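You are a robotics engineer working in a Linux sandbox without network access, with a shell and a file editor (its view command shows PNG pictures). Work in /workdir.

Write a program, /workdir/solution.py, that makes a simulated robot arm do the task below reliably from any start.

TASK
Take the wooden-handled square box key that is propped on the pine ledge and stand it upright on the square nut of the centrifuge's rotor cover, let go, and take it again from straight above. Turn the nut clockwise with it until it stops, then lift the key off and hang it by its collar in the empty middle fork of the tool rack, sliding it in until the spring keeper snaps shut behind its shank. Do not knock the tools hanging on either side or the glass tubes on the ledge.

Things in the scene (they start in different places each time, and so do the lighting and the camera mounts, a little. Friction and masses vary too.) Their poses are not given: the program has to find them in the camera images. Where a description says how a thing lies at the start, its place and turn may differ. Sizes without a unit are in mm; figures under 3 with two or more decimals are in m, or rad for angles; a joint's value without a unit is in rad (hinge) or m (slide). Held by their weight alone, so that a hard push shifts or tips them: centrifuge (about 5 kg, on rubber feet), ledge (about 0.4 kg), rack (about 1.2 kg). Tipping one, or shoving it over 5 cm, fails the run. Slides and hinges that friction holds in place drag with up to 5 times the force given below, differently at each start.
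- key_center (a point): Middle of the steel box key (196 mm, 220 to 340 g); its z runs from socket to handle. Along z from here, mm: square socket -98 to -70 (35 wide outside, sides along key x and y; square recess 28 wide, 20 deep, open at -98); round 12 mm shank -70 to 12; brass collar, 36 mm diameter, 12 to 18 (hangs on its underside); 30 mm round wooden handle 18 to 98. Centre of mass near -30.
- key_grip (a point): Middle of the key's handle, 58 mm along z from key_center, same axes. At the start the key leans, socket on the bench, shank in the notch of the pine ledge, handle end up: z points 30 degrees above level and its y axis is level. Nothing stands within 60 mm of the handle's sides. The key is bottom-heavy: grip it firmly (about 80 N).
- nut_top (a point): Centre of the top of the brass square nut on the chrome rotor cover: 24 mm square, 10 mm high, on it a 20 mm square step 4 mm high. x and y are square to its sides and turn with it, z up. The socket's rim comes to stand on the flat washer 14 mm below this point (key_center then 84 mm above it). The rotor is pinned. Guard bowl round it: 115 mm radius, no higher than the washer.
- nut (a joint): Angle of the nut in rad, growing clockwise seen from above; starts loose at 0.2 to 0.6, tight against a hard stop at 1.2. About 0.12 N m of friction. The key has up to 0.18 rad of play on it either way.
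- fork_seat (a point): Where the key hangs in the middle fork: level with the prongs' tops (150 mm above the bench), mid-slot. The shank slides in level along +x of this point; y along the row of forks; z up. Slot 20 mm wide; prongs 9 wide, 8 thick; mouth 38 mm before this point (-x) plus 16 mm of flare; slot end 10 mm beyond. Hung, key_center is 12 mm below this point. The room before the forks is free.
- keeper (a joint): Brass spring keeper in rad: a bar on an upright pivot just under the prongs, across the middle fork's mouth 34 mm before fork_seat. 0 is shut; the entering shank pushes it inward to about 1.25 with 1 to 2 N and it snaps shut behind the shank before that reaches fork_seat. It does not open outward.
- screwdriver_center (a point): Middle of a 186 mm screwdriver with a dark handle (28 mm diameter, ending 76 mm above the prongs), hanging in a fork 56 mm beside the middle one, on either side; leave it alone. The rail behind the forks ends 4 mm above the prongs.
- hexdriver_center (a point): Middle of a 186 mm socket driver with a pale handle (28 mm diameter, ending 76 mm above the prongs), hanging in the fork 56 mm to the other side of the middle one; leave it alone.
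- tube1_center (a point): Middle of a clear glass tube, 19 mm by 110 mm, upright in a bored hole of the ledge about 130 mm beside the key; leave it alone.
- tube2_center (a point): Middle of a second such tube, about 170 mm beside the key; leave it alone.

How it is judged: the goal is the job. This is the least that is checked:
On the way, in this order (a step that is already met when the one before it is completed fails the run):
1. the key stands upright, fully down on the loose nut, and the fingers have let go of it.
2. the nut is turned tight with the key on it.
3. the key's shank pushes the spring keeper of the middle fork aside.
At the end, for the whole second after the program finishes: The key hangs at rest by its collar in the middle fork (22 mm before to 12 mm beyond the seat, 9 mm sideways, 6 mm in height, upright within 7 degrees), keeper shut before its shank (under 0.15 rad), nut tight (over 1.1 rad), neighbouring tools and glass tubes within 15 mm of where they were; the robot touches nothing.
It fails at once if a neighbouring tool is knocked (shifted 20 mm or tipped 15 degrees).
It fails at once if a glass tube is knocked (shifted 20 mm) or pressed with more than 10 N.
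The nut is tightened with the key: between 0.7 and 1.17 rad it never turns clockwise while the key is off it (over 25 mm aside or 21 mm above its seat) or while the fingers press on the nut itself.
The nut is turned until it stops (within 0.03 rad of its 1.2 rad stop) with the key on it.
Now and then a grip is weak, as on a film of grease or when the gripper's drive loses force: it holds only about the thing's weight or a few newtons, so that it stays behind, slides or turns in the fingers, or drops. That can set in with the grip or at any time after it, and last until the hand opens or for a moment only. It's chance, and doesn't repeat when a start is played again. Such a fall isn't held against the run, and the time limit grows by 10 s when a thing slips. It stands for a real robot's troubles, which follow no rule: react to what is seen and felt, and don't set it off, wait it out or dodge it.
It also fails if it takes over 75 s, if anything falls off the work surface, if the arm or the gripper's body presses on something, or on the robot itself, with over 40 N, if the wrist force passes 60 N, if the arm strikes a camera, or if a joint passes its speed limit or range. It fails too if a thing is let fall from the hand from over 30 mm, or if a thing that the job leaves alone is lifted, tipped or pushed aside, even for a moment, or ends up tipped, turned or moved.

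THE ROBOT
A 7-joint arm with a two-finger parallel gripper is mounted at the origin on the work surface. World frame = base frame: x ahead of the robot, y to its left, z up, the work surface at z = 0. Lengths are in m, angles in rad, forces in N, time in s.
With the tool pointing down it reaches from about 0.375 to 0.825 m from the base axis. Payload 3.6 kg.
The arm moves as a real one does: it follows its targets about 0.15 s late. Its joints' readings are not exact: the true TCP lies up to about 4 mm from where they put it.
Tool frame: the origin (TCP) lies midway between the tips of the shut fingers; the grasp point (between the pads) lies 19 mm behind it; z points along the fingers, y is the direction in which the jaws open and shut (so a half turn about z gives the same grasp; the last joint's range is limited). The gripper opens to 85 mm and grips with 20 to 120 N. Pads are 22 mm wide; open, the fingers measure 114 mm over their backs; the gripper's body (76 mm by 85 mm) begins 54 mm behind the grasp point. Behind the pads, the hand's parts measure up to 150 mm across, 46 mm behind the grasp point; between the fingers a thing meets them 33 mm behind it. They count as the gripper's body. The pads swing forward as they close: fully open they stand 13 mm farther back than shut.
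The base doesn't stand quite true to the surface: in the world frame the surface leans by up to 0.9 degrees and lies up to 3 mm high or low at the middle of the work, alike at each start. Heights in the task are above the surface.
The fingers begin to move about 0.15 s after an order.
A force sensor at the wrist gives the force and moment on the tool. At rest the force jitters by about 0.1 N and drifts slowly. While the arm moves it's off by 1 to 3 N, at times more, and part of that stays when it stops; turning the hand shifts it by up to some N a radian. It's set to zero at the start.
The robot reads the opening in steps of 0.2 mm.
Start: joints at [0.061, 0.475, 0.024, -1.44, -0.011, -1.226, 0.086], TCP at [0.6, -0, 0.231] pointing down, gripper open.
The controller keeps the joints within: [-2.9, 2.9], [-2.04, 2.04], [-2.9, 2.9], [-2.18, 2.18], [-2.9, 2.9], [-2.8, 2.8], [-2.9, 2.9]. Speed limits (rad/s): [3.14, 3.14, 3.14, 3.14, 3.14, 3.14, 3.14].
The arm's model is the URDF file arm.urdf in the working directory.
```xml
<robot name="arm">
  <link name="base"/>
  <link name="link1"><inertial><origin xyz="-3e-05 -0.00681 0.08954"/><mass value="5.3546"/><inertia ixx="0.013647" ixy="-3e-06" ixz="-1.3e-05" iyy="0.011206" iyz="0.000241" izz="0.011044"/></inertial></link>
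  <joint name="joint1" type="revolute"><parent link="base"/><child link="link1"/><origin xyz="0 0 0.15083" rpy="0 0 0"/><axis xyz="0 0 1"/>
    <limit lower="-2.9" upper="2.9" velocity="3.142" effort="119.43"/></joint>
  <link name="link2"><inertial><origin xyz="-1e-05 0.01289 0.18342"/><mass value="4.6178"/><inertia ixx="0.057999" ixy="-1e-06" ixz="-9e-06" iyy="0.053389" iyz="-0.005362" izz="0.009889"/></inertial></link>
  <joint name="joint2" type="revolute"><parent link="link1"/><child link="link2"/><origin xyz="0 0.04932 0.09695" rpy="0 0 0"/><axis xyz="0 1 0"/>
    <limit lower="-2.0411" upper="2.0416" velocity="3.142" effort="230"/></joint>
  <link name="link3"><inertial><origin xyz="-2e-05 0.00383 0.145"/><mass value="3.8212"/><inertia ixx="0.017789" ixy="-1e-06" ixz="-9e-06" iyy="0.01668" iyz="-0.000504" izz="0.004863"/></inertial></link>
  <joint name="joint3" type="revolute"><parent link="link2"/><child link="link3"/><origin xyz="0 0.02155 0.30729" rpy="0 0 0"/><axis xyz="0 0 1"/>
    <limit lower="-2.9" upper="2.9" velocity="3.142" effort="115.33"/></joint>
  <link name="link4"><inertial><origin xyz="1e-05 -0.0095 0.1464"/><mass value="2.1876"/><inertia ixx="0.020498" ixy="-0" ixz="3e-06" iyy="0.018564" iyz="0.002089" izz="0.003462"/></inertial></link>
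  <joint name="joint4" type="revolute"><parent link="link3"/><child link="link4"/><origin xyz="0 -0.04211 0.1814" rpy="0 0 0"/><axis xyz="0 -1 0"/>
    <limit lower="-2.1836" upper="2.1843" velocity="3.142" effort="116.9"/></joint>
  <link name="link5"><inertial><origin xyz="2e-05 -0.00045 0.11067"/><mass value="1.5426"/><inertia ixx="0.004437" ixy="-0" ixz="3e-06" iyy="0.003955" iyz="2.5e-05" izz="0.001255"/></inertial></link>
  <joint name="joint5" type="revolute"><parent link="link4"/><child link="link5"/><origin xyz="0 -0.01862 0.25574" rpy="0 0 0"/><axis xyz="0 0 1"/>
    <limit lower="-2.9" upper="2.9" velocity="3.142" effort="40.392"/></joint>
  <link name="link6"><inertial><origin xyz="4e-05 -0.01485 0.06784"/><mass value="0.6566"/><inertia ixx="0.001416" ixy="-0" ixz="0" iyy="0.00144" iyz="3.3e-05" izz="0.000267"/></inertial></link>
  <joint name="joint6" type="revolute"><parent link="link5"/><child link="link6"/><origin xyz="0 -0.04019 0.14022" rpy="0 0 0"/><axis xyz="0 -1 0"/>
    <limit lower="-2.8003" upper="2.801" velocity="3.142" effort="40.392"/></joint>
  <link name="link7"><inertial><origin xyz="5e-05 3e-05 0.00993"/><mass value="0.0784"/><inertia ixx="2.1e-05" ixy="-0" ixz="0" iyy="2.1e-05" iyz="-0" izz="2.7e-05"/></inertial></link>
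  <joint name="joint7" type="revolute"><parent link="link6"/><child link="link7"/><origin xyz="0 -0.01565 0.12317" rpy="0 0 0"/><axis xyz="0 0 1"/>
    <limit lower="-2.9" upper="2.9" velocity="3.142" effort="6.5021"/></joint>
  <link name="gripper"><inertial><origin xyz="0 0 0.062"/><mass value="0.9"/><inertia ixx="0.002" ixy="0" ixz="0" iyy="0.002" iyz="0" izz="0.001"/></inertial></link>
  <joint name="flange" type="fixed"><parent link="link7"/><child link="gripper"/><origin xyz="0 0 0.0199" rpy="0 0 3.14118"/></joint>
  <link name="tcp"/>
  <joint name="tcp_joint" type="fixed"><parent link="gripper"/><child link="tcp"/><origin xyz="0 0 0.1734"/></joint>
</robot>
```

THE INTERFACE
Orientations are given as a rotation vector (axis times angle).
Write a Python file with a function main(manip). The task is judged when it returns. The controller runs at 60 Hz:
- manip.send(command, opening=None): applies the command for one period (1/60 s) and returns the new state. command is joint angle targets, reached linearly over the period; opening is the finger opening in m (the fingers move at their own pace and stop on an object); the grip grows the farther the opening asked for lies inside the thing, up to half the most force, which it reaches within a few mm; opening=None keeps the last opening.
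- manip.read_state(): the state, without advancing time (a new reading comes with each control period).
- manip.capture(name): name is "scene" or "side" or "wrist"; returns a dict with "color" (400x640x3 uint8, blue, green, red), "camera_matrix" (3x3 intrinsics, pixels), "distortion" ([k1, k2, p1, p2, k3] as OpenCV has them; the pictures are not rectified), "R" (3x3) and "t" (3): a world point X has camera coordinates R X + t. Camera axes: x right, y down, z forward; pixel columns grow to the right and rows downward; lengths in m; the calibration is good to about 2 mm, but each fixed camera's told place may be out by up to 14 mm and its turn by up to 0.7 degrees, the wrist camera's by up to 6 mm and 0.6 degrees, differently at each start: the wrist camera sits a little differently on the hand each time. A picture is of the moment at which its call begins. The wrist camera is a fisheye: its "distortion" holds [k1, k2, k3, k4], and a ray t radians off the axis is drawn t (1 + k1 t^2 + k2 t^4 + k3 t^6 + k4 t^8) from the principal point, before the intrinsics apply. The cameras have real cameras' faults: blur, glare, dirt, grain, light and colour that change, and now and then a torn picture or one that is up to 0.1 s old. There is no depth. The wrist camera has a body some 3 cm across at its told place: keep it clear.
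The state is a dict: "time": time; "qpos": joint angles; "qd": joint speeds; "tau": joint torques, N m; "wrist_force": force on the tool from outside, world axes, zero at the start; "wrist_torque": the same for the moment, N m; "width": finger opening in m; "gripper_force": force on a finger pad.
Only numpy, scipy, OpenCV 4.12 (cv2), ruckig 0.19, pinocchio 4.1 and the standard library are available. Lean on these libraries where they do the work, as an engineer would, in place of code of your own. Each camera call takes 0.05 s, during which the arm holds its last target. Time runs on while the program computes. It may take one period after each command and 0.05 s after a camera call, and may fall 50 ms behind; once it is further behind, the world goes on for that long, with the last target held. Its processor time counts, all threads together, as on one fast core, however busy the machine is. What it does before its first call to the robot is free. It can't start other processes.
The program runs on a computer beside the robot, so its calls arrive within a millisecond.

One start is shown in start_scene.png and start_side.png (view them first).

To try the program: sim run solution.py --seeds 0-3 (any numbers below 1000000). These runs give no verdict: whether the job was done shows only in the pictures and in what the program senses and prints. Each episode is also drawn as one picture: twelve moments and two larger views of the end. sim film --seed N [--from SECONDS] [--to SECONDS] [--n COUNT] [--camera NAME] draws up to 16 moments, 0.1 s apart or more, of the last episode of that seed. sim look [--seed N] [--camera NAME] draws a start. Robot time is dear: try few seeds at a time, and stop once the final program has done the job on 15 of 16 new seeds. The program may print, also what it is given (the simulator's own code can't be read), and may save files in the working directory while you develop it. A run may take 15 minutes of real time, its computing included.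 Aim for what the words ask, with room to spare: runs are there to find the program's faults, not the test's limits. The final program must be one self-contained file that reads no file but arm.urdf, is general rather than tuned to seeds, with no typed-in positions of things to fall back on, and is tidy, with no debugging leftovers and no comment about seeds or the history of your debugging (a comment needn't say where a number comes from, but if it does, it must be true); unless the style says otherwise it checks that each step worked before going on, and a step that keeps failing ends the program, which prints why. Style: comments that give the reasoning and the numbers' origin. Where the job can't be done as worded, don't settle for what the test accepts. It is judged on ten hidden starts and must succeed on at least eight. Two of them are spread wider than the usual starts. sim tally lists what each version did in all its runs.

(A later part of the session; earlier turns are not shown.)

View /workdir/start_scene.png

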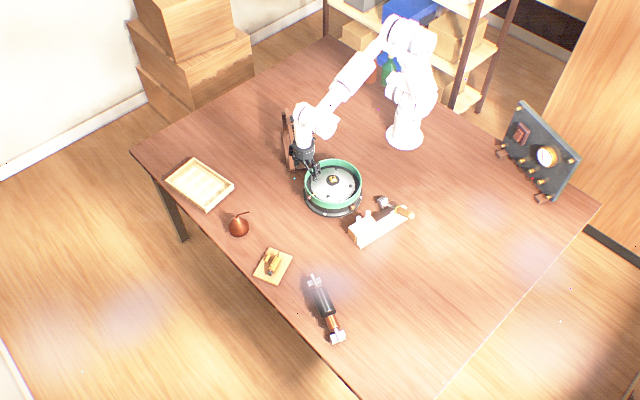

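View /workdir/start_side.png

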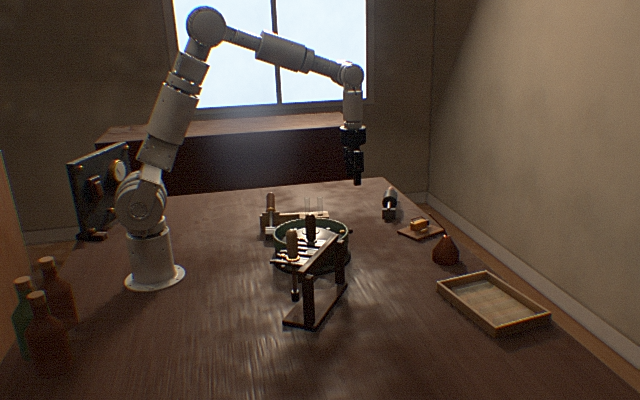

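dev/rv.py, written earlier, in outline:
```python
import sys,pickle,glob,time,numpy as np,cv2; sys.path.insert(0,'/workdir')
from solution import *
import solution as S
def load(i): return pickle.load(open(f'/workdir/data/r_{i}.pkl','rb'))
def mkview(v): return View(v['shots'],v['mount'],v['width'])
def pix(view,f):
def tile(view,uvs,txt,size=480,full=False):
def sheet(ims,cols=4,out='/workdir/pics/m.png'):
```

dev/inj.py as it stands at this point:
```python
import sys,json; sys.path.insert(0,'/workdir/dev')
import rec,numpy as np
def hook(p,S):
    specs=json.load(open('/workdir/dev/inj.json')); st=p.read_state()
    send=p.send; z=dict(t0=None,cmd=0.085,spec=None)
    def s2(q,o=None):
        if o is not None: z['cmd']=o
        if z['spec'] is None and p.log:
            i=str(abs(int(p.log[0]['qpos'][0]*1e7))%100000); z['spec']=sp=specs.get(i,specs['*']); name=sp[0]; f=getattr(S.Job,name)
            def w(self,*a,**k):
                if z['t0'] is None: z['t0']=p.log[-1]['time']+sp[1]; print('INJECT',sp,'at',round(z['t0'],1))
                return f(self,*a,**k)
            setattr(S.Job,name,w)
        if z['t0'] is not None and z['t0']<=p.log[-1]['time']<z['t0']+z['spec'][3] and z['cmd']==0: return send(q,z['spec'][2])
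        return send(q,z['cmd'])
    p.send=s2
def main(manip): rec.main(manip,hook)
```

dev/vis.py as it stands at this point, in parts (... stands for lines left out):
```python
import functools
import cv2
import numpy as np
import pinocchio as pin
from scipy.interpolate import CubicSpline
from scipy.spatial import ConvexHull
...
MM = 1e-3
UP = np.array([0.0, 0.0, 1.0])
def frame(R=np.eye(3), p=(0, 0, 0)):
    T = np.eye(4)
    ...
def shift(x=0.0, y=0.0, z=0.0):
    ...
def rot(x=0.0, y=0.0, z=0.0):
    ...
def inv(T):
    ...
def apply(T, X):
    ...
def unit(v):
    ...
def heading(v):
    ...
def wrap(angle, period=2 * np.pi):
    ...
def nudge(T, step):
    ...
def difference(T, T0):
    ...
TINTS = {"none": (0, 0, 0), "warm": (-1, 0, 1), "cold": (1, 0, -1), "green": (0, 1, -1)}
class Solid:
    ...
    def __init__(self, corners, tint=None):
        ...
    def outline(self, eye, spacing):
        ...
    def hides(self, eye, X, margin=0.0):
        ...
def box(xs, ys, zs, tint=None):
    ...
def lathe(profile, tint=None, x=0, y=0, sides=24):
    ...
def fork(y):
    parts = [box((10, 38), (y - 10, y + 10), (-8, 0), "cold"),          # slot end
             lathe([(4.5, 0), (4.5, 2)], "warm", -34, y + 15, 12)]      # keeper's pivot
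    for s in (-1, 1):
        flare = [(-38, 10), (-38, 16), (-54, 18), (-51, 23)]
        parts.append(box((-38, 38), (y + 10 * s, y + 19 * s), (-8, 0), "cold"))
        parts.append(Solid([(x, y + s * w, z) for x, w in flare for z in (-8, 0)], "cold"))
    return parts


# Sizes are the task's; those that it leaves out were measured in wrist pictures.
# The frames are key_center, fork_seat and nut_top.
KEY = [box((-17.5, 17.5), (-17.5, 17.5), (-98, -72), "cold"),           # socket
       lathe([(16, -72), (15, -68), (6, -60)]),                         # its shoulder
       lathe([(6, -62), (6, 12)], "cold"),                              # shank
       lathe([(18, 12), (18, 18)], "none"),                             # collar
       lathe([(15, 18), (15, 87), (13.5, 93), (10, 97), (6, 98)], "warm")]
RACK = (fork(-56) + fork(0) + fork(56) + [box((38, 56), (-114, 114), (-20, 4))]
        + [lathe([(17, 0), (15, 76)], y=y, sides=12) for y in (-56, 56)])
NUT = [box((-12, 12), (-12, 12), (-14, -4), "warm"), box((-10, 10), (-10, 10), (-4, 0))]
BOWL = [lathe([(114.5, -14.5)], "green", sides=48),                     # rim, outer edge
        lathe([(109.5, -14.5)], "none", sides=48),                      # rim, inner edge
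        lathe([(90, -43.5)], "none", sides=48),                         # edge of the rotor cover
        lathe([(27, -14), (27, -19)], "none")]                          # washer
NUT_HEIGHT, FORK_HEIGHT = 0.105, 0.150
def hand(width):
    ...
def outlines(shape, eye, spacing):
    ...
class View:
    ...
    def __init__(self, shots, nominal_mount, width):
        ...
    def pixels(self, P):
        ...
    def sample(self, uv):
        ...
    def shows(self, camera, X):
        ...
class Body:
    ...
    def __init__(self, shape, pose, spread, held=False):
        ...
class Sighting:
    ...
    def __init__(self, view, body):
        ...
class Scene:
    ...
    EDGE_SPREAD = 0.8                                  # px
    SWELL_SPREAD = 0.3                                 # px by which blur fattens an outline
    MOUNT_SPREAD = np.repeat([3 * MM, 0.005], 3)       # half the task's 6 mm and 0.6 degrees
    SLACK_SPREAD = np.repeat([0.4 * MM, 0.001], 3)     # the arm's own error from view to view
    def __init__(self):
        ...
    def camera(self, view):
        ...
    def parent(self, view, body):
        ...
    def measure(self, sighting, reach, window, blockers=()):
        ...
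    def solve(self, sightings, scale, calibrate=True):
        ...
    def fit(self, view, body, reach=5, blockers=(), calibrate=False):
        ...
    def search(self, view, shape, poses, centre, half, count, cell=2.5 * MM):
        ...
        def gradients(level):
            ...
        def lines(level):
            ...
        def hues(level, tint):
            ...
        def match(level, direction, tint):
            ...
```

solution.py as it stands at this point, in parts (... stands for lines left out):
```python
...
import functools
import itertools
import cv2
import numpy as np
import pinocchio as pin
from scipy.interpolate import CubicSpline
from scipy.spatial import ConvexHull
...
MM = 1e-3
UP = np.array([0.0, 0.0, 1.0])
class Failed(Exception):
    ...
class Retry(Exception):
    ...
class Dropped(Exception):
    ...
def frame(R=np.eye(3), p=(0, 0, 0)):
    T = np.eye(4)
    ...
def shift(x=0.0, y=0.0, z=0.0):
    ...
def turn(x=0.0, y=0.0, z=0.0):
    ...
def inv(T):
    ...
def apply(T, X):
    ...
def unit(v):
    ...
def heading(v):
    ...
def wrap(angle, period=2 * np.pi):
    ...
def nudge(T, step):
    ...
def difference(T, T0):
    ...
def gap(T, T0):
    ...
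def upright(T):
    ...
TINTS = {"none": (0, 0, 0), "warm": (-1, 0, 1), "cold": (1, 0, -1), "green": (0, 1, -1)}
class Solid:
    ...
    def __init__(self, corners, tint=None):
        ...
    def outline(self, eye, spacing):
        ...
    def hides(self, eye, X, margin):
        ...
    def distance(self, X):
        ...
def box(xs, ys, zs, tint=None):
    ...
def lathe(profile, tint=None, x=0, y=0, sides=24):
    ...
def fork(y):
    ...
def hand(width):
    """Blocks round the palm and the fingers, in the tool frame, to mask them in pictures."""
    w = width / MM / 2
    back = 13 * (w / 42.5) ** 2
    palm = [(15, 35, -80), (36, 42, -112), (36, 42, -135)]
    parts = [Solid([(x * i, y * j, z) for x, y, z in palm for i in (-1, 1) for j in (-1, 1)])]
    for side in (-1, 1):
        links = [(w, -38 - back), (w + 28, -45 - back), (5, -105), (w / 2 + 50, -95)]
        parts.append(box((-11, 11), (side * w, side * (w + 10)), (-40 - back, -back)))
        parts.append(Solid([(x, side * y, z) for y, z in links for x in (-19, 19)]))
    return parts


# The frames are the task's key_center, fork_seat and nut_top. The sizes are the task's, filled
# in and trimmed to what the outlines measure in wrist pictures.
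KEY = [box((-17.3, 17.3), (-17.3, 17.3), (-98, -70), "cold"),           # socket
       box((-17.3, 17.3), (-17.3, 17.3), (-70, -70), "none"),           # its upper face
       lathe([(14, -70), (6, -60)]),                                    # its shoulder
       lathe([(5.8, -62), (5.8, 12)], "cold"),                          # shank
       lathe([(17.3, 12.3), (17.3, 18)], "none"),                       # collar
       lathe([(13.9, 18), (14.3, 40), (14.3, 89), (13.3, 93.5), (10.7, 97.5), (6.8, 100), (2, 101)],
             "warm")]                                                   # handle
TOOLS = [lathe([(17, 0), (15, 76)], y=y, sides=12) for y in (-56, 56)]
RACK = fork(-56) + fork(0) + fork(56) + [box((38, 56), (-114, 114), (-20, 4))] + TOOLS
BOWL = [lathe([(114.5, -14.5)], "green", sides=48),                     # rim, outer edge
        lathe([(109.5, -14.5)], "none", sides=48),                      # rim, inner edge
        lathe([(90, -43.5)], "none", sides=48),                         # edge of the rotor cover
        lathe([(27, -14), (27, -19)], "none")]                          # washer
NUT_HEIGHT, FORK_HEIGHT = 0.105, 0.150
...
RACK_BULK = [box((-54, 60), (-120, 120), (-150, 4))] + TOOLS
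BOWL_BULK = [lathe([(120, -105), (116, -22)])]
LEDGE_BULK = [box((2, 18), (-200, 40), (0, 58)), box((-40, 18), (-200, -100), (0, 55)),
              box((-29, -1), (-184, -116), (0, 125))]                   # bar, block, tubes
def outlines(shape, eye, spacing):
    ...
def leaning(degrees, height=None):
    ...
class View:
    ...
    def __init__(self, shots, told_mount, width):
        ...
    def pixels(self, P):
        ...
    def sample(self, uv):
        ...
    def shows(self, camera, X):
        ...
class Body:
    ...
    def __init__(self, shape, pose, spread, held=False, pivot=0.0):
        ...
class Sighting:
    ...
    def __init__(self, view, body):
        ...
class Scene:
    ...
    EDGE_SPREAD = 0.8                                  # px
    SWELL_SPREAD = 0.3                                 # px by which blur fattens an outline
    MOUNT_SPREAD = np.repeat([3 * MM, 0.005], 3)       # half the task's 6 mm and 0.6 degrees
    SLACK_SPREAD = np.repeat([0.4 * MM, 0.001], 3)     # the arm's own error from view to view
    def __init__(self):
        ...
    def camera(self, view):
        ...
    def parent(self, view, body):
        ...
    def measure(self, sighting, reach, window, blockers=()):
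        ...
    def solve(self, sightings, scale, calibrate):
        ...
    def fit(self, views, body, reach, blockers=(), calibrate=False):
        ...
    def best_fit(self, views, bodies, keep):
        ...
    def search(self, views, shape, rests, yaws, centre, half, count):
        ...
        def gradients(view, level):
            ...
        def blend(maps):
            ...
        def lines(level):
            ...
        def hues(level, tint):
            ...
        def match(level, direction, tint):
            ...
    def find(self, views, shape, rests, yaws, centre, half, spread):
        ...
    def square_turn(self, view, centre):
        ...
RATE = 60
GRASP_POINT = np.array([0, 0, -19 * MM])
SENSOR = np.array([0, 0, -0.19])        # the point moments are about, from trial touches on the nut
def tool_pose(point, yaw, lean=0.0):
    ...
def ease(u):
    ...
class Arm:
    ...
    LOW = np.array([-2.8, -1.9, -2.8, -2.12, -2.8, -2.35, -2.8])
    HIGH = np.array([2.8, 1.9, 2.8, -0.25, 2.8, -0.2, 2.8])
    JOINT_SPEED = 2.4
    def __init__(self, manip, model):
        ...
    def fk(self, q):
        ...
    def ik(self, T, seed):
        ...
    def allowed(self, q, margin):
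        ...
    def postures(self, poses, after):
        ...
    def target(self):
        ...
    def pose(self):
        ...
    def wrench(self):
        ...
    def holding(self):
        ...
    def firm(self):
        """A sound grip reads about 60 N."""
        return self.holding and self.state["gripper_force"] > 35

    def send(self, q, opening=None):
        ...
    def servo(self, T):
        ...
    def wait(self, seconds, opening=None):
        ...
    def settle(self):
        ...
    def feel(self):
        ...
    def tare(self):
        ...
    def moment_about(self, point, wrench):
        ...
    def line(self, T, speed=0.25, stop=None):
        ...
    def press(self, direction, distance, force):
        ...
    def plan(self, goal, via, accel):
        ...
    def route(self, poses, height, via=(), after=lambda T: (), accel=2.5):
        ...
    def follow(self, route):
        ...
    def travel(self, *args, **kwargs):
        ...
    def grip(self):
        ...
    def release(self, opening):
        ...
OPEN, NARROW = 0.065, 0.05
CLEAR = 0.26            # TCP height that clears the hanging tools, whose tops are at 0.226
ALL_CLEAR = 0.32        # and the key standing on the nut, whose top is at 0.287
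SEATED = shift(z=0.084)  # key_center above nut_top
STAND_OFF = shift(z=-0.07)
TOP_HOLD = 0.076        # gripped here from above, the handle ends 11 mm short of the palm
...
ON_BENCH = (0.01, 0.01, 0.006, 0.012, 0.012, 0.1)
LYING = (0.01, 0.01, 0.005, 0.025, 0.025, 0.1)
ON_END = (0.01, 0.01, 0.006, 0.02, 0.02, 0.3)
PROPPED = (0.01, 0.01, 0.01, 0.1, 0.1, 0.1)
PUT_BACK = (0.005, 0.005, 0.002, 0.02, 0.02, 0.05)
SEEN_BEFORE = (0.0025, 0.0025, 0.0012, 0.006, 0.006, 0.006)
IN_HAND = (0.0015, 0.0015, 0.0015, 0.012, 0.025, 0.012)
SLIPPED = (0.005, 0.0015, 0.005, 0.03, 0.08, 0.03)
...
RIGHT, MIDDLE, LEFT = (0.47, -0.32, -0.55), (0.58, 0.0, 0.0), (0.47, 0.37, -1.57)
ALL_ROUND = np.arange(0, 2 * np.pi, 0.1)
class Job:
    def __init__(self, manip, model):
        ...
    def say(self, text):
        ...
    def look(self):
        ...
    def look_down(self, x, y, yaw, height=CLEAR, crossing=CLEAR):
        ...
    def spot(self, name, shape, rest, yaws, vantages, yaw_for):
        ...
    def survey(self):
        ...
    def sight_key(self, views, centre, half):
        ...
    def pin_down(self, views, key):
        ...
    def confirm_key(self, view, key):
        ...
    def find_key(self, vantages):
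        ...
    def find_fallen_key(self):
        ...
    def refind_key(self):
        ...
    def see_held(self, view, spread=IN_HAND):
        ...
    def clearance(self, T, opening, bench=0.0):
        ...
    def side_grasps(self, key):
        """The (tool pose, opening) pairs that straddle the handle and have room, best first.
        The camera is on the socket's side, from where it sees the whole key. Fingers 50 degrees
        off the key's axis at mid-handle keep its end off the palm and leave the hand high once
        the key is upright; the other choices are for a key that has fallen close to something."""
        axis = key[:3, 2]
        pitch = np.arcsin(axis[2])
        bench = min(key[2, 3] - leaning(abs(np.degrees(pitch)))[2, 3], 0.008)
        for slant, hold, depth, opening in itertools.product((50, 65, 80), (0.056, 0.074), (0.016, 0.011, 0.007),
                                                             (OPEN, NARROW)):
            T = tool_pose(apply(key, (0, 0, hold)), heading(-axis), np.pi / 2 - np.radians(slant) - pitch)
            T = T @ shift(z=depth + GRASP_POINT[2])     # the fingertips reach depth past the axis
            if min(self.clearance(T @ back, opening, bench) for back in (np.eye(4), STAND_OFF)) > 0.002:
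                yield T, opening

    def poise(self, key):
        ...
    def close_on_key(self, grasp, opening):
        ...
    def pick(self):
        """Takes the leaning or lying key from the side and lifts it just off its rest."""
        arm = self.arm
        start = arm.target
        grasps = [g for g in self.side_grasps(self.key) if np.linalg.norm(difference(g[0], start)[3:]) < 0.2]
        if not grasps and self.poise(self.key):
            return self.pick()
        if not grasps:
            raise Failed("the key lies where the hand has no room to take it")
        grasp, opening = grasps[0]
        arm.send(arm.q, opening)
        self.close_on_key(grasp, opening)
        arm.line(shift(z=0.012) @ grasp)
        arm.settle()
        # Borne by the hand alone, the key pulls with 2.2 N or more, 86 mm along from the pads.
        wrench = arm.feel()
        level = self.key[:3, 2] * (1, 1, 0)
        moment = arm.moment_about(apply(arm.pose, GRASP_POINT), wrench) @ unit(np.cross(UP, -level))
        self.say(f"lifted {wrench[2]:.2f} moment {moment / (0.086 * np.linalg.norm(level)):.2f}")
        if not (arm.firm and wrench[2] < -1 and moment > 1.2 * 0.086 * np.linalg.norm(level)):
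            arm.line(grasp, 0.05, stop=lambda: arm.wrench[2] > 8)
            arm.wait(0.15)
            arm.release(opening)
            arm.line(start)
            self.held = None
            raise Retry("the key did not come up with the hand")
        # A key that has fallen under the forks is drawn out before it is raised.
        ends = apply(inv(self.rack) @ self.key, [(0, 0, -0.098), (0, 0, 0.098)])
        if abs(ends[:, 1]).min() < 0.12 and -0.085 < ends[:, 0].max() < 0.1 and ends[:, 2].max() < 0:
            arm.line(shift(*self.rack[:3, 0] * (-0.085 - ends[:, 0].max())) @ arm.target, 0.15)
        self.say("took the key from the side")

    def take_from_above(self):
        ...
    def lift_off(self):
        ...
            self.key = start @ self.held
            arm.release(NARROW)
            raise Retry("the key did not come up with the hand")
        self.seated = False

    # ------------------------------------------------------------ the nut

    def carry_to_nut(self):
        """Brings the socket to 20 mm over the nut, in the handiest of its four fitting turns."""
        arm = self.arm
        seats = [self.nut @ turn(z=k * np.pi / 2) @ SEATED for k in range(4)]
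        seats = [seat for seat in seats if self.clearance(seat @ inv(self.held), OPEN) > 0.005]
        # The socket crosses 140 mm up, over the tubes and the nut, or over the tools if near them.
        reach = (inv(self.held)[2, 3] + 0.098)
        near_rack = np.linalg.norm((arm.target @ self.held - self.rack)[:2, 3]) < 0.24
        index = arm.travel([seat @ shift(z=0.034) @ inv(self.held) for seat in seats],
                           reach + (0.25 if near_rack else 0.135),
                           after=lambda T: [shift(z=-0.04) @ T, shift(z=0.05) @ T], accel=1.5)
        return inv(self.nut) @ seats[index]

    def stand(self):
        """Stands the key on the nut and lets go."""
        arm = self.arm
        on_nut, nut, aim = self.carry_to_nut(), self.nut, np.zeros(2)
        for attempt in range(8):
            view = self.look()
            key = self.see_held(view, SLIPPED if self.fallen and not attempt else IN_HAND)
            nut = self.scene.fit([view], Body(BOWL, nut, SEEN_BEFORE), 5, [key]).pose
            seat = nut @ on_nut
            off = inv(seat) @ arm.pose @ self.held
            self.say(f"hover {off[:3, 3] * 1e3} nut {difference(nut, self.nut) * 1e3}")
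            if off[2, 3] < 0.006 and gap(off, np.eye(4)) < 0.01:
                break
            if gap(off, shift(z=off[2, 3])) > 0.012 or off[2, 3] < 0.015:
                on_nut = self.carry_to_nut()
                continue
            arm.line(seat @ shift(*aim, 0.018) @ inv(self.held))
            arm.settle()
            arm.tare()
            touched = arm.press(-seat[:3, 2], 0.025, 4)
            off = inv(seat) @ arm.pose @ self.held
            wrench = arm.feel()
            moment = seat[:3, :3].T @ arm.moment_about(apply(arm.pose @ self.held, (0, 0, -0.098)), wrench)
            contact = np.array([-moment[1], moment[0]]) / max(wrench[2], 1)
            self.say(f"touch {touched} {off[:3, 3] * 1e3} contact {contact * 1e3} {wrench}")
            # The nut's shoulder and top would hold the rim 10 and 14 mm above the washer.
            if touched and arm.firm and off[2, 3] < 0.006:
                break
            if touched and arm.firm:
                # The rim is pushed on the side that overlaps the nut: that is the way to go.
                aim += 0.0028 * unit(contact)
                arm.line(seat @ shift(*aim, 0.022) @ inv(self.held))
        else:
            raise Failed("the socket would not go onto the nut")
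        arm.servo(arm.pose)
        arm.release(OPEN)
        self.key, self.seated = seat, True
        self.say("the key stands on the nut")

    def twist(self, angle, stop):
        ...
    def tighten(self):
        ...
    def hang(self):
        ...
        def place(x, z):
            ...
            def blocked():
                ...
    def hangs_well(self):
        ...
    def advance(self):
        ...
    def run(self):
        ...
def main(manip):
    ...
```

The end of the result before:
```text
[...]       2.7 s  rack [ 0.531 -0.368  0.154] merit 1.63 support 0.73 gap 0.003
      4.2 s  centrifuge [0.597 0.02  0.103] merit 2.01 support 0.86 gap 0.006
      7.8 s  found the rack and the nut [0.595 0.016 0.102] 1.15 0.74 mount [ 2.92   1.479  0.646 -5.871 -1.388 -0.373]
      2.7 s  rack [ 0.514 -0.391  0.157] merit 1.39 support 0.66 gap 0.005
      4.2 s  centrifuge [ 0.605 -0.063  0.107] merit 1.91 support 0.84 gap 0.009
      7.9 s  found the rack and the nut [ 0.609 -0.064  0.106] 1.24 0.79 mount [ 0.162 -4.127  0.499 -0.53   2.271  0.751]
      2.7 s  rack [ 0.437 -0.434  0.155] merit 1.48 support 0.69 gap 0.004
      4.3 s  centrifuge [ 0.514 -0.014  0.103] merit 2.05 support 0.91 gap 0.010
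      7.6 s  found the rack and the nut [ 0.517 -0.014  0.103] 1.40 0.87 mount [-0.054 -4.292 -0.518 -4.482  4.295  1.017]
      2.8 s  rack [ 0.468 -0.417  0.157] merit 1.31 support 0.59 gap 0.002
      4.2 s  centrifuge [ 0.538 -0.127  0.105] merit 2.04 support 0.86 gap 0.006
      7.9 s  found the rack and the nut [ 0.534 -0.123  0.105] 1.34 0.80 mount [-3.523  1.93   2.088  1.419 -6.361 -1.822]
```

```bash
cd /workdir; cat > dev/t4.py <<'E'
from rv import *
import re
txt=open('out1.txt').read().split('seed ')
runs=[]
for t in txt:
    m=re.search(r'r_(\d+).pkl',t); z=re.search(r'touch True \[(.*?)\]',t)
    if m and z and not t.startswith(('21','22')):
        d=load(m.group(1)); hs=[f for f in d['fits'] if f['held']]; f=hs[0]; runs.append((mkview(d['views'][f['view']]),f,float(z.group(1).split()[2])))
def shape(a,sh,c,h):
    return [box((-a,a),(-a,a),(-98,-70),"cold"),box((-a,a),(-a,a),(-70,-70),"none"),lathe([(14,-70),(6,-60)]),lathe([(sh,-62),(sh,12)],"cold"),lathe([(c,12),(c,18)],"none"),lathe([(h-.4,18),(h,40),(h,89),(13.3,93.5),(10.7,97.5),(6.8,100),(2,101)],"warm")]
def ev(sh,spread):
    out=[];lat=[]
    for v,f,z in runs:
        sc=Scene(); sc.mount=f['mount']
        b=sc.fit([v],Body(sh,f['prior'],spread,True,.056),3) if sh else Body(None,f['prior'],spread)
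        dd=apply(inv(f['pose'])@b.pose,(0,0,-.098))*1e3+(0,0,98); out.append(z+dd[2]); lat.append(dd[0])
    return np.mean(out).round(2),np.std(out).round(2),np.array(out).round(1),np.mean(lat).round(2)
print('prior',ev(None,IN_HAND)); print('now',ev(KEY,IN_HAND))
for p in [(17.5,6,18,14.3),(17.5,6,17.5,14.6),(17.5,6,18,15),(17.5,6,17.7,14.7)]:
    for sp in (IN_HAND,(.001,.0015,.001,.012,.015,.012)): print(p,sp[0],ev(shape(*p),sp))
E
OMP_NUM_THREADS=1 python3 dev/t4.py
```

```text
prior (np.float64(0.0), np.float64(1.47), array([-1. , -1.2, -0.1,  0.2, -1.1, -1.5,  0.1,  1.5,  3.6, -0.4]), np.float64(0.48))
now (np.float64(1.33), np.float64(1.16), array([ 1.5, -1.2,  1.7,  2.4,  0.8, -0.1,  1.6,  2.3,  3. ,  1.4]), np.float64(0.01))
(17.5, 6, 18, 14.3) 0.0015 (np.float64(1.32), np.float64(0.64), array([1.6, 0.5, 1.5, 2.6, 0.9, 0.2, 1.6, 1.1, 1.9, 1.3]), np.float64(0.02))
(17.5, 6, 18, 14.3) 0.001 (np.float64(1.12), np.float64(0.76), array([ 1.2,  0.2,  1.3,  2.3,  0.6, -0.3,  1.5,  1.2,  2.1,  1.1]), np.float64(0.18))
(17.5, 6, 17.5, 14.6) 0.0015 (np.float64(1.19), np.float64(1.02), array([ 1.5, -1.2,  1.5,  2.4,  0.8, -0. ,  1.7,  1.8,  1.9,  1.5]), np.float64(0.14))
(17.5, 6, 17.5, 14.6) 0.001 (np.float64(0.99), np.float64(1.01), array([ 1.1, -1.2,  1.4,  2.1,  0.5, -0.3,  1.5,  1.7,  2.1,  1.1]), np.float64(0.3))
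(17.5, 6, 18, 15) 0.0015 (np.float64(0.77), np.float64(1.1), array([ 1.4, -1.5,  1.3,  2.4,  0.7,  0.2, -0.7,  0.9,  1.7,  1.2]), np.float64(0.5))
(17.5, 6, 18, 15) 0.001 (np.float64(0.75), np.float64(1.05), array([ 1.1, -1.2,  1.4,  2.2,  0.5, -0.2, -0.6,  1.1,  2. ,  1.1]), np.float64(0.52))
(17.5, 6, 17.7, 14.7) 0.0015 (np.float64(1.07), np.float64(0.99), array([ 1.5, -1.3,  1.5,  2.4,  0.9, -0. ,  1.6,  1.1,  1.7,  1.3]), np.float64(0.24))
(17.5, 6, 17.7, 14.7) 0.001 (np.float64(0.96), np.float64(1.02), array([ 1.1, -1.3,  1.4,  2.1,  0.5, -0.3,  1.5,  1.6,  1.9,  1.2]), np.float64(0.32))
```

```bash
cd /workdir; python3 - <<'E'
s=open('solution.py').read()
def rep(a,b):
    global s
    assert a in s,a
    s=s.replace(a,b)
rep("(-17.3, 17.3)","(-17.5, 17.5)"); rep('lathe([(5.8, -62), (5.8, 12)], "cold"),    ','lathe([(6, -62), (6, 12)], "cold"),        '); rep('lathe([(17.3, 12.3), (17.3, 18)], "none"),','lathe([(18, 12), (18, 18)], "none"),      ')
rep('["gripper_force"] > 35','["gripper_force"] > 48'); rep("(0.056, 0.074)","(0.052, 0.074)")
rep("86 mm along from the pads","82 mm or more from the pads"); rep("0.086","0.082")
open('solution.py','w').write(s)
E
cat > dev/inj.json <<'E'
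{"*":["carry_to_nut",1.2,0.032,0.3],
"69491":["carry_to_nut",1.35,0.032,0.3],
"69684":["stand",2.5,0.032,0.3],
"69473":["hang",0.45,0.032,0.3],
"69353":["hang",1.75,0.032,0.3],
"69466":["hang",3.6,0.032,0.3],
"69618":["lift_off",0.55,0.032,0.3],
"69283":["carry_to_nut",0.75,0.032,0.3],
"69547":["hang",0.9,0.032,0.3]}
E
sim run dev/inj.py --seeds 20,23,24,25,26,28,29,30 > out2.txt 2>&1; grep -vE "rack \[.*merit|centrifuge \[|found the|took the|drawn|printed| rack \[|torque|^ +(9|10|11|12|13)\.. s" out2.txt | cut -c1-140
```

```text
seed 20: ran (47.23 s, 7.56 s of it while the program computed)
  peaks (forces smoothed over 0.04 s; joint_speed as a share of its limit): {'wrist_N': 5.07, 'joint_speed': 0.76}
    INJECT ['carry_to_nut', 1.35, 0.032, 0.3] at 14.5
     15.3 s  the key fell from the hand; looking for it
     17.6 s  standing? [ 0.492 -0.029  0.191] 0.20
     17.6 s  key? [ 0.428 -0.208  0.023] [-0.546 -0.838  0.024] merit 1.07 support 0.53
     20.2 s  key? [ 0.379 -0.103  0.026] [ 0.194 -0.981  0.004] merit 1.02 support 0.35
     22.5 s  key? [ 0.474 -0.177  0.014] [-0.834 -0.552 -0.024] merit 0.90 support 0.27
     24.7 s  key? [ 0.407 -0.186  0.014] [-0.225 -0.974  0.02 ] merit 1.30 support 0.44
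     27.8 s  key [ 0.409 -0.18   0.015] [-0.213 -0.977 -0.015] merit 0.94 support 0.37 gap 0.008
     32.8 s  key? [0.29  0.365 0.01 ] [ 0.02  -1.     0.005] merit 1.11 support 0.51
     37.4 s  key [0.294 0.377 0.019] [ 0.005 -0.999 -0.036] merit 0.79 support 0.42 gap 0.019
     41.2 s  key [ 0.416 -0.197  0.074] [-0.382 -0.847 -0.37 ] merit 1.09 support 0.49 gap 0.095
     42.8 s  key [ 0.433 -0.188  0.021] [-0.497 -0.868 -0.016] merit 1.03 support 0.43 gap 0.092
     44.7 s  key [ 0.424 -0.184  0.027] [-0.393 -0.914  0.103] merit 1.02 support 0.42 gap 0.022
    Stopped: could not find the key
    /workdir/data/r_69491.pkl end 44.7
seed 23: ran (43.79 s, 5.59 s of it while the program computed)
  peaks (forces smoothed over 0.04 s; joint_speed as a share of its limit): {'wrist_N': 7.83, 'joint_speed': 0.76}
    INJECT ['stand', 2.5, 0.032, 0.3] at 15.5
     15.3 s  held 0.67 [-0.842  0.088 -1.47  -0.747  5.078  0.249] other 0.65 gap 0.005
     15.3 s  hover [ 4.043  1.805 38.023] nut [-1.266 -2.42  -0.769 -8.527 -6.296  0.051]
     17.5 s  touch True [ 1.145  0.01  11.292] contact [ -5.294 -10.354] [-0.614 -0.6   10.004  0.634 -0.869 -0.051]
     18.1 s  held 0.34 [-0.054 -0.526 -1.589 -4.3   10.448 -6.63 ] other 0.57 gap 0.015
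     18.1 s  the key has moved in the fingers
     18.1 s  hover [-0.423 -1.783  5.962] nut [ -1.531  -2.347  -0.708 -11.536  -7.194   0.09 ]
     18.7 s  the key stands on the nut
     20.6 s  standing 0.22 [-3.633  1.818  1.107  2.621  1.579  0.605]
     23.2 s  the fingers missed the handle; looking for it
     24.4 s  standing? [0.621 0.013 0.197] 0.24
     24.4 s  key? [0.412 0.264 0.02 ] [-0.106  0.994 -0.004] merit 1.12 support 0.48
     26.6 s  key? [ 0.762 -0.017  0.021] [-0.002 -1.     0.012] merit 1.04 support 0.42
     28.7 s  key? [0.411 0.253 0.018] [-0.038  0.999 -0.003] merit 1.03 support 0.41
     30.6 s  key? [ 0.373 -0.529  0.021] [-0.06   0.998 -0.018] merit 1.01 support 0.43
     33.7 s  key? [ 0.818 -0.084  0.059] [-0.64   0.651  0.408] merit 0.96 support 0.36
     35.9 s  key [0.382 0.325 0.018] [-0.014 -1.    -0.009] merit 0.81 support 0.41 gap 0.259
     41.4 s  key [ 0.768 -0.021  0.003] [-0.009 -1.    -0.001] merit 0.82 support 0.38 gap 0.020
    Stopped: could not find the key
    /workdir/data/r_69684.pkl end 41.4
seed 24: ran (51.67 s, 6.2 s of it while the program computed)
  peaks (forces smoothed over 0.04 s; joint_speed as a share of its limit): {'wrist_N': 16.31, 'joint_speed': 0.76}
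     15.1 s  held 0.56 [-0.937  0.642 -1.663 -3.728  7.579 -1.098] other 0.55 gap 0.004
     15.1 s  hover [ 0.011  1.226 37.641] nut [ 1.018  0.006 -0.915 -7.277 -4.258 -0.116]
     18.0 s  touch True [1.303 0.074 1.681] contact [  0.72  -11.378] [-1.066 -1.113 11.541  1.119 -0.409  0.032]
     18.3 s  the key stands on the nut
     19.8 s  standing 0.47 [ 1.727  2.421 -0.753 -3.856  1.473  2.019]
     24.4 s  the nut is tight (1.4 N m against its stop)
    INJECT ['hang', 0.45, 0.032, 0.3] at 25.8
     27.2 s  the key fell from the hand; looking for it
     29.6 s  standing? [ 0.386 -0.152  0.1  ] 0.24
     29.6 s  key? [ 0.595 -0.021  0.083] [-0.671 -0.267  0.692] merit 1.07 support 0.42
     32.2 s  key? [ 0.399 -0.074  0.02 ] [ 0.201 -0.98  -0.005] merit 1.07 support 0.37
     34.5 s  key? [0.48  0.198 0.021] [-0.861  0.508  0.029] merit 1.17 support 0.37
     36.5 s  key [0.469 0.206 0.018] [-0.862  0.507  0.017] merit 0.91 support 0.30 gap 0.014
     38.9 s  key? [ 0.44  -0.415  0.023] [ 0.447  0.895 -0.015] merit 1.05 support 0.40
     41.9 s  key? [0.295 0.375 0.017] [ 0.021 -1.     0.007] merit 1.12 support 0.48
     46.6 s  key [0.316 0.331 0.023] [-0.033  0.999 -0.016] merit 0.74 support 0.39 gap 0.241
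     49.3 s  key [0.52  0.073 0.096] [-0.846  0.234  0.478] merit 0.75 support 0.32 gap 0.171
    Stopped: could not find the key
    /workdir/data/r_69473.pkl end 49.3
seed 25: ran (52.39 s, 1.43 s of it while the program computed)
  peaks (forces smoothed over 0.04 s; joint_speed as a share of its limit): {'wrist_N': 11.99, 'joint_speed': 0.76}
     15.3 s  held 0.63 [-1.869  0.885 -1.258 -2.427  4.826  3.573] other 0.61 gap 0.002
     15.3 s  hover [ 0.683  1.941 37.939] nut [  1.008  -1.13   -0.589 -11.584  -0.456   0.284]
     18.1 s  touch True [ 0.791 -0.101  2.51 ] contact [ 11.647 -10.107] [-1.281 -1.316 10.893  1.059 -0.453  0.058]
     18.4 s  the key stands on the nut
     20.1 s  standing 0.60 [ 0.899  1.879 -0.54  -0.791  2.971  2.5  ]
     22.4 s  the handle turned in the fingers; taking it again
     23.3 s  standing 0.62 [ 1.259 -0.482 -0.575 -2.001  2.257 -1.007]
     26.7 s  the handle turned in the fingers; taking it again
     27.9 s  standing 0.57 [ 0.075  0.713 -0.269 -0.972  3.811 93.903]
     31.6 s  the nut is tight (1.4 N m against its stop)
    INJECT ['hang', 1.75, 0.032, 0.3] at 34.3
     34.3 s  held 0.61 [ -1.246   1.121  -0.656  -4.572 -18.835  -2.276] other 0.66 gap 0.004
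     35.3 s  entered False peak 0.03 end -0.02
     35.3 s  the key fell from the hand; looking for it
     37.6 s  standing? [ 0.437 -0.234  0.098] 0.67
     39.6 s  standing 0.72 [ 0.  0.  0. -0. -0. -0.]
     43.4 s  held 0.65 [ -0.572   1.221  -1.551  -7.49  -13.491   2.55 ] other 0.67 gap 0.004
     46.3 s  entered True peak 1.58 end 0.03
     48.2 s  down [  0.109   0.093 -17.322]
     50.6 s  hung 0.48 [  1.235  -0.399 -10.719] rack 0.57
     50.6 s  done: the key hangs in the middle fork
    /workdir/data/r_69353.pkl end 50.6
seed 26: ran (34.5 s, 1.25 s of it while the program computed)
  peaks (forces smoothed over 0.04 s; joint_speed as a share of its limit): {'wrist_N': 8.33, 'joint_speed': 0.76}
     15.1 s  held 0.70 [-0.792  0.763 -1.404 -3.444  4.031 -1.856] other 0.68 gap 0.004
     15.1 s  hover [-0.24  -0.55  37.585] nut [-0.846 -0.064 -1.055 -8.684 -0.46  -0.573]
     18.2 s  touch True [ 1.076 -0.126  0.341] contact [-16.805  -3.182] [-0.268 -0.26  10.782  1.159 -0.231  0.027]
     18.5 s  the key stands on the nut
     20.2 s  standing 0.64 [-0.971  1.209  0.287 -1.247  0.839  2.77 ]
     24.6 s  the nut is tight (1.4 N m against its stop)
    INJECT ['hang', 3.6, 0.032, 0.3] at 29.2
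     27.2 s  held 0.73 [0.446 0.261 0.991 2.498 8.065 0.485] other 0.75 gap 0.007
     30.0 s  entered False peak 2.14 end -0.10
     30.5 s  down [-1.459 -0.164  6.408]
     32.8 s  hung 0.69 [ -0.692  -3.047 -13.302] rack 0.63
     32.8 s  done: the key hangs in the middle fork
    /workdir/data/r_69466.pkl end 32.8
seed 28: ran (40.9 s, 1.27 s of it while the program computed)
  peaks (forces smoothed over 0.04 s; joint_speed as a share of its limit): {'wrist_N': 17.27, 'joint_speed': 0.76}
     15.4 s  held 0.61 [  0.183   0.424   0.823  -4.041 -12.545  -3.203] other 0.60 gap 0.000
     15.4 s  hover [ 0.992 -2.431 34.892] nut [-1.285  1.089 -0.321  0.607 -4.92  -0.601]
     18.6 s  touch True [ 0.215 -0.055 -0.995] contact [14.921  3.197] [ 0.559 -1.38  11.529  1.1    0.747  0.046]
     18.8 s  the key stands on the nut
     20.6 s  standing 0.63 [ -0.01    0.029  -0.101  -5.52    1.68  -11.926]
     24.8 s  the nut is tight (1.3 N m against its stop)
    INJECT ['lift_off', 0.55, 0.032, 0.3] at 25.3
     26.7 s  the key did not come up with the hand; taking it again
     28.0 s  standing 0.64 [-1.23   0.29   0.336 -3.148 -0.666 37.427]
     32.3 s  held 0.66 [-0.206  0.765  0.233 -5.331  8.991 -9.453] other 0.68 gap 0.003
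     35.2 s  entered True peak 1.98 end 0.06
     36.8 s  down [  0.348   0.212 -13.901]
     39.2 s  hung 0.72 [ -0.362  -0.031 -12.417] rack 0.63
     39.2 s  done: the key hangs in the middle fork
    /workdir/data/r_69618.pkl end 39.2
seed 29: ran (21.41 s, 2.48 s of it while the program computed)
  peaks (forces smoothed over 0.04 s; joint_speed as a share of its limit): {'wrist_N': 4.07, 'joint_speed': 0.76}
    INJECT ['carry_to_nut', 0.75, 0.032, 0.3] at 14.3
     15.6 s  the key fell from the hand; looking for it
     17.4 s  key? [0.543 0.108 0.049] [0.705 0.624 0.337] merit 1.51 support 0.61
     18.9 s  key [0.543 0.108 0.047] [0.706 0.637 0.31 ] merit 1.52 support 0.61 gap 0.005
    Stopped: the key lies where the hand has no room to take it
    /workdir/data/r_69283.pkl end 18.9
seed 30: ran (60.45 s, 2.2 s of it while the program computed)
  peaks (forces smoothed over 0.04 s; joint_speed as a share of its limit): {'wrist_N': 16.25, 'joint_speed': 0.78}
     15.2 s  held 0.56 [  0.439   0.705   0.866  -1.487 -11.877   1.428] other 0.57 gap 0.001
     15.2 s  hover [ 1.338  1.015 33.966] nut [ 0.579  0.581  0.136 -5.494 -2.545 -0.175]
     18.3 s  touch True [ 1.005 -0.191  0.299] contact [19.717  7.169] [-0.243 -1.878 11.614  1.259 -0.189 -0.009]
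     18.6 s  the key stands on the nut
     20.1 s  standing 0.59 [-0.014  0.918  0.001  0.917 -2.41  14.336]
     22.4 s  the handle turned in the fingers; taking it again
     23.3 s  standing 0.60 [ 1.357  0.056 -0.648 -3.45   5.381  1.355]
     27.9 s  the nut is tight (1.3 N m against its stop)
    INJECT ['hang', 0.9, 0.032, 0.3] at 29.8
     30.8 s  the key fell from the hand; looking for it
     33.2 s  standing? [ 0.363 -0.38   0.102] 0.40
     33.2 s  key? [ 0.266 -0.497  0.018] [-0.644 -0.765 -0.006] merit 1.54 support 0.62
     36.4 s  key [ 0.261 -0.492  0.023] [-0.644 -0.765  0.023] merit 1.32 support 0.49 gap 0.010
     38.5 s  lifted -2.63 moment 2.82
     41.7 s  held 0.62 [ -0.523   0.417   1.387  -4.629  15.365 -11.151] other 0.62 gap 0.000
     41.7 s  hover [ 0.57  -0.436 33.475] nut [-0.507 -0.147  0.756 -5.253 13.633 -0.021]
     44.9 s  touch True [ 0.345  0.322 -1.125] contact [-11.436 -12.782] [-0.228  0.146  9.916 -1.195 -0.236 -0.027]
     45.1 s  the key stands on the nut
     47.1 s  standing 0.65 [  0.088   0.552  -0.181  -4.936   2.374 -23.898]
     51.4 s  held 0.73 [-0.715  0.674  0.835  5.494 -0.437 -6.431] other 0.75 gap 0.002
     54.3 s  entered True peak 2.12 end -0.07
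     56.2 s  down [  0.2     0.299 -17.317]
     58.6 s  hung 0.55 [ 2.117  1.2   -9.068] rack 0.59
     58.6 s  done: the key hangs in the middle fork
    /workdir/data/r_69547.pkl end 58.6
8 run
```

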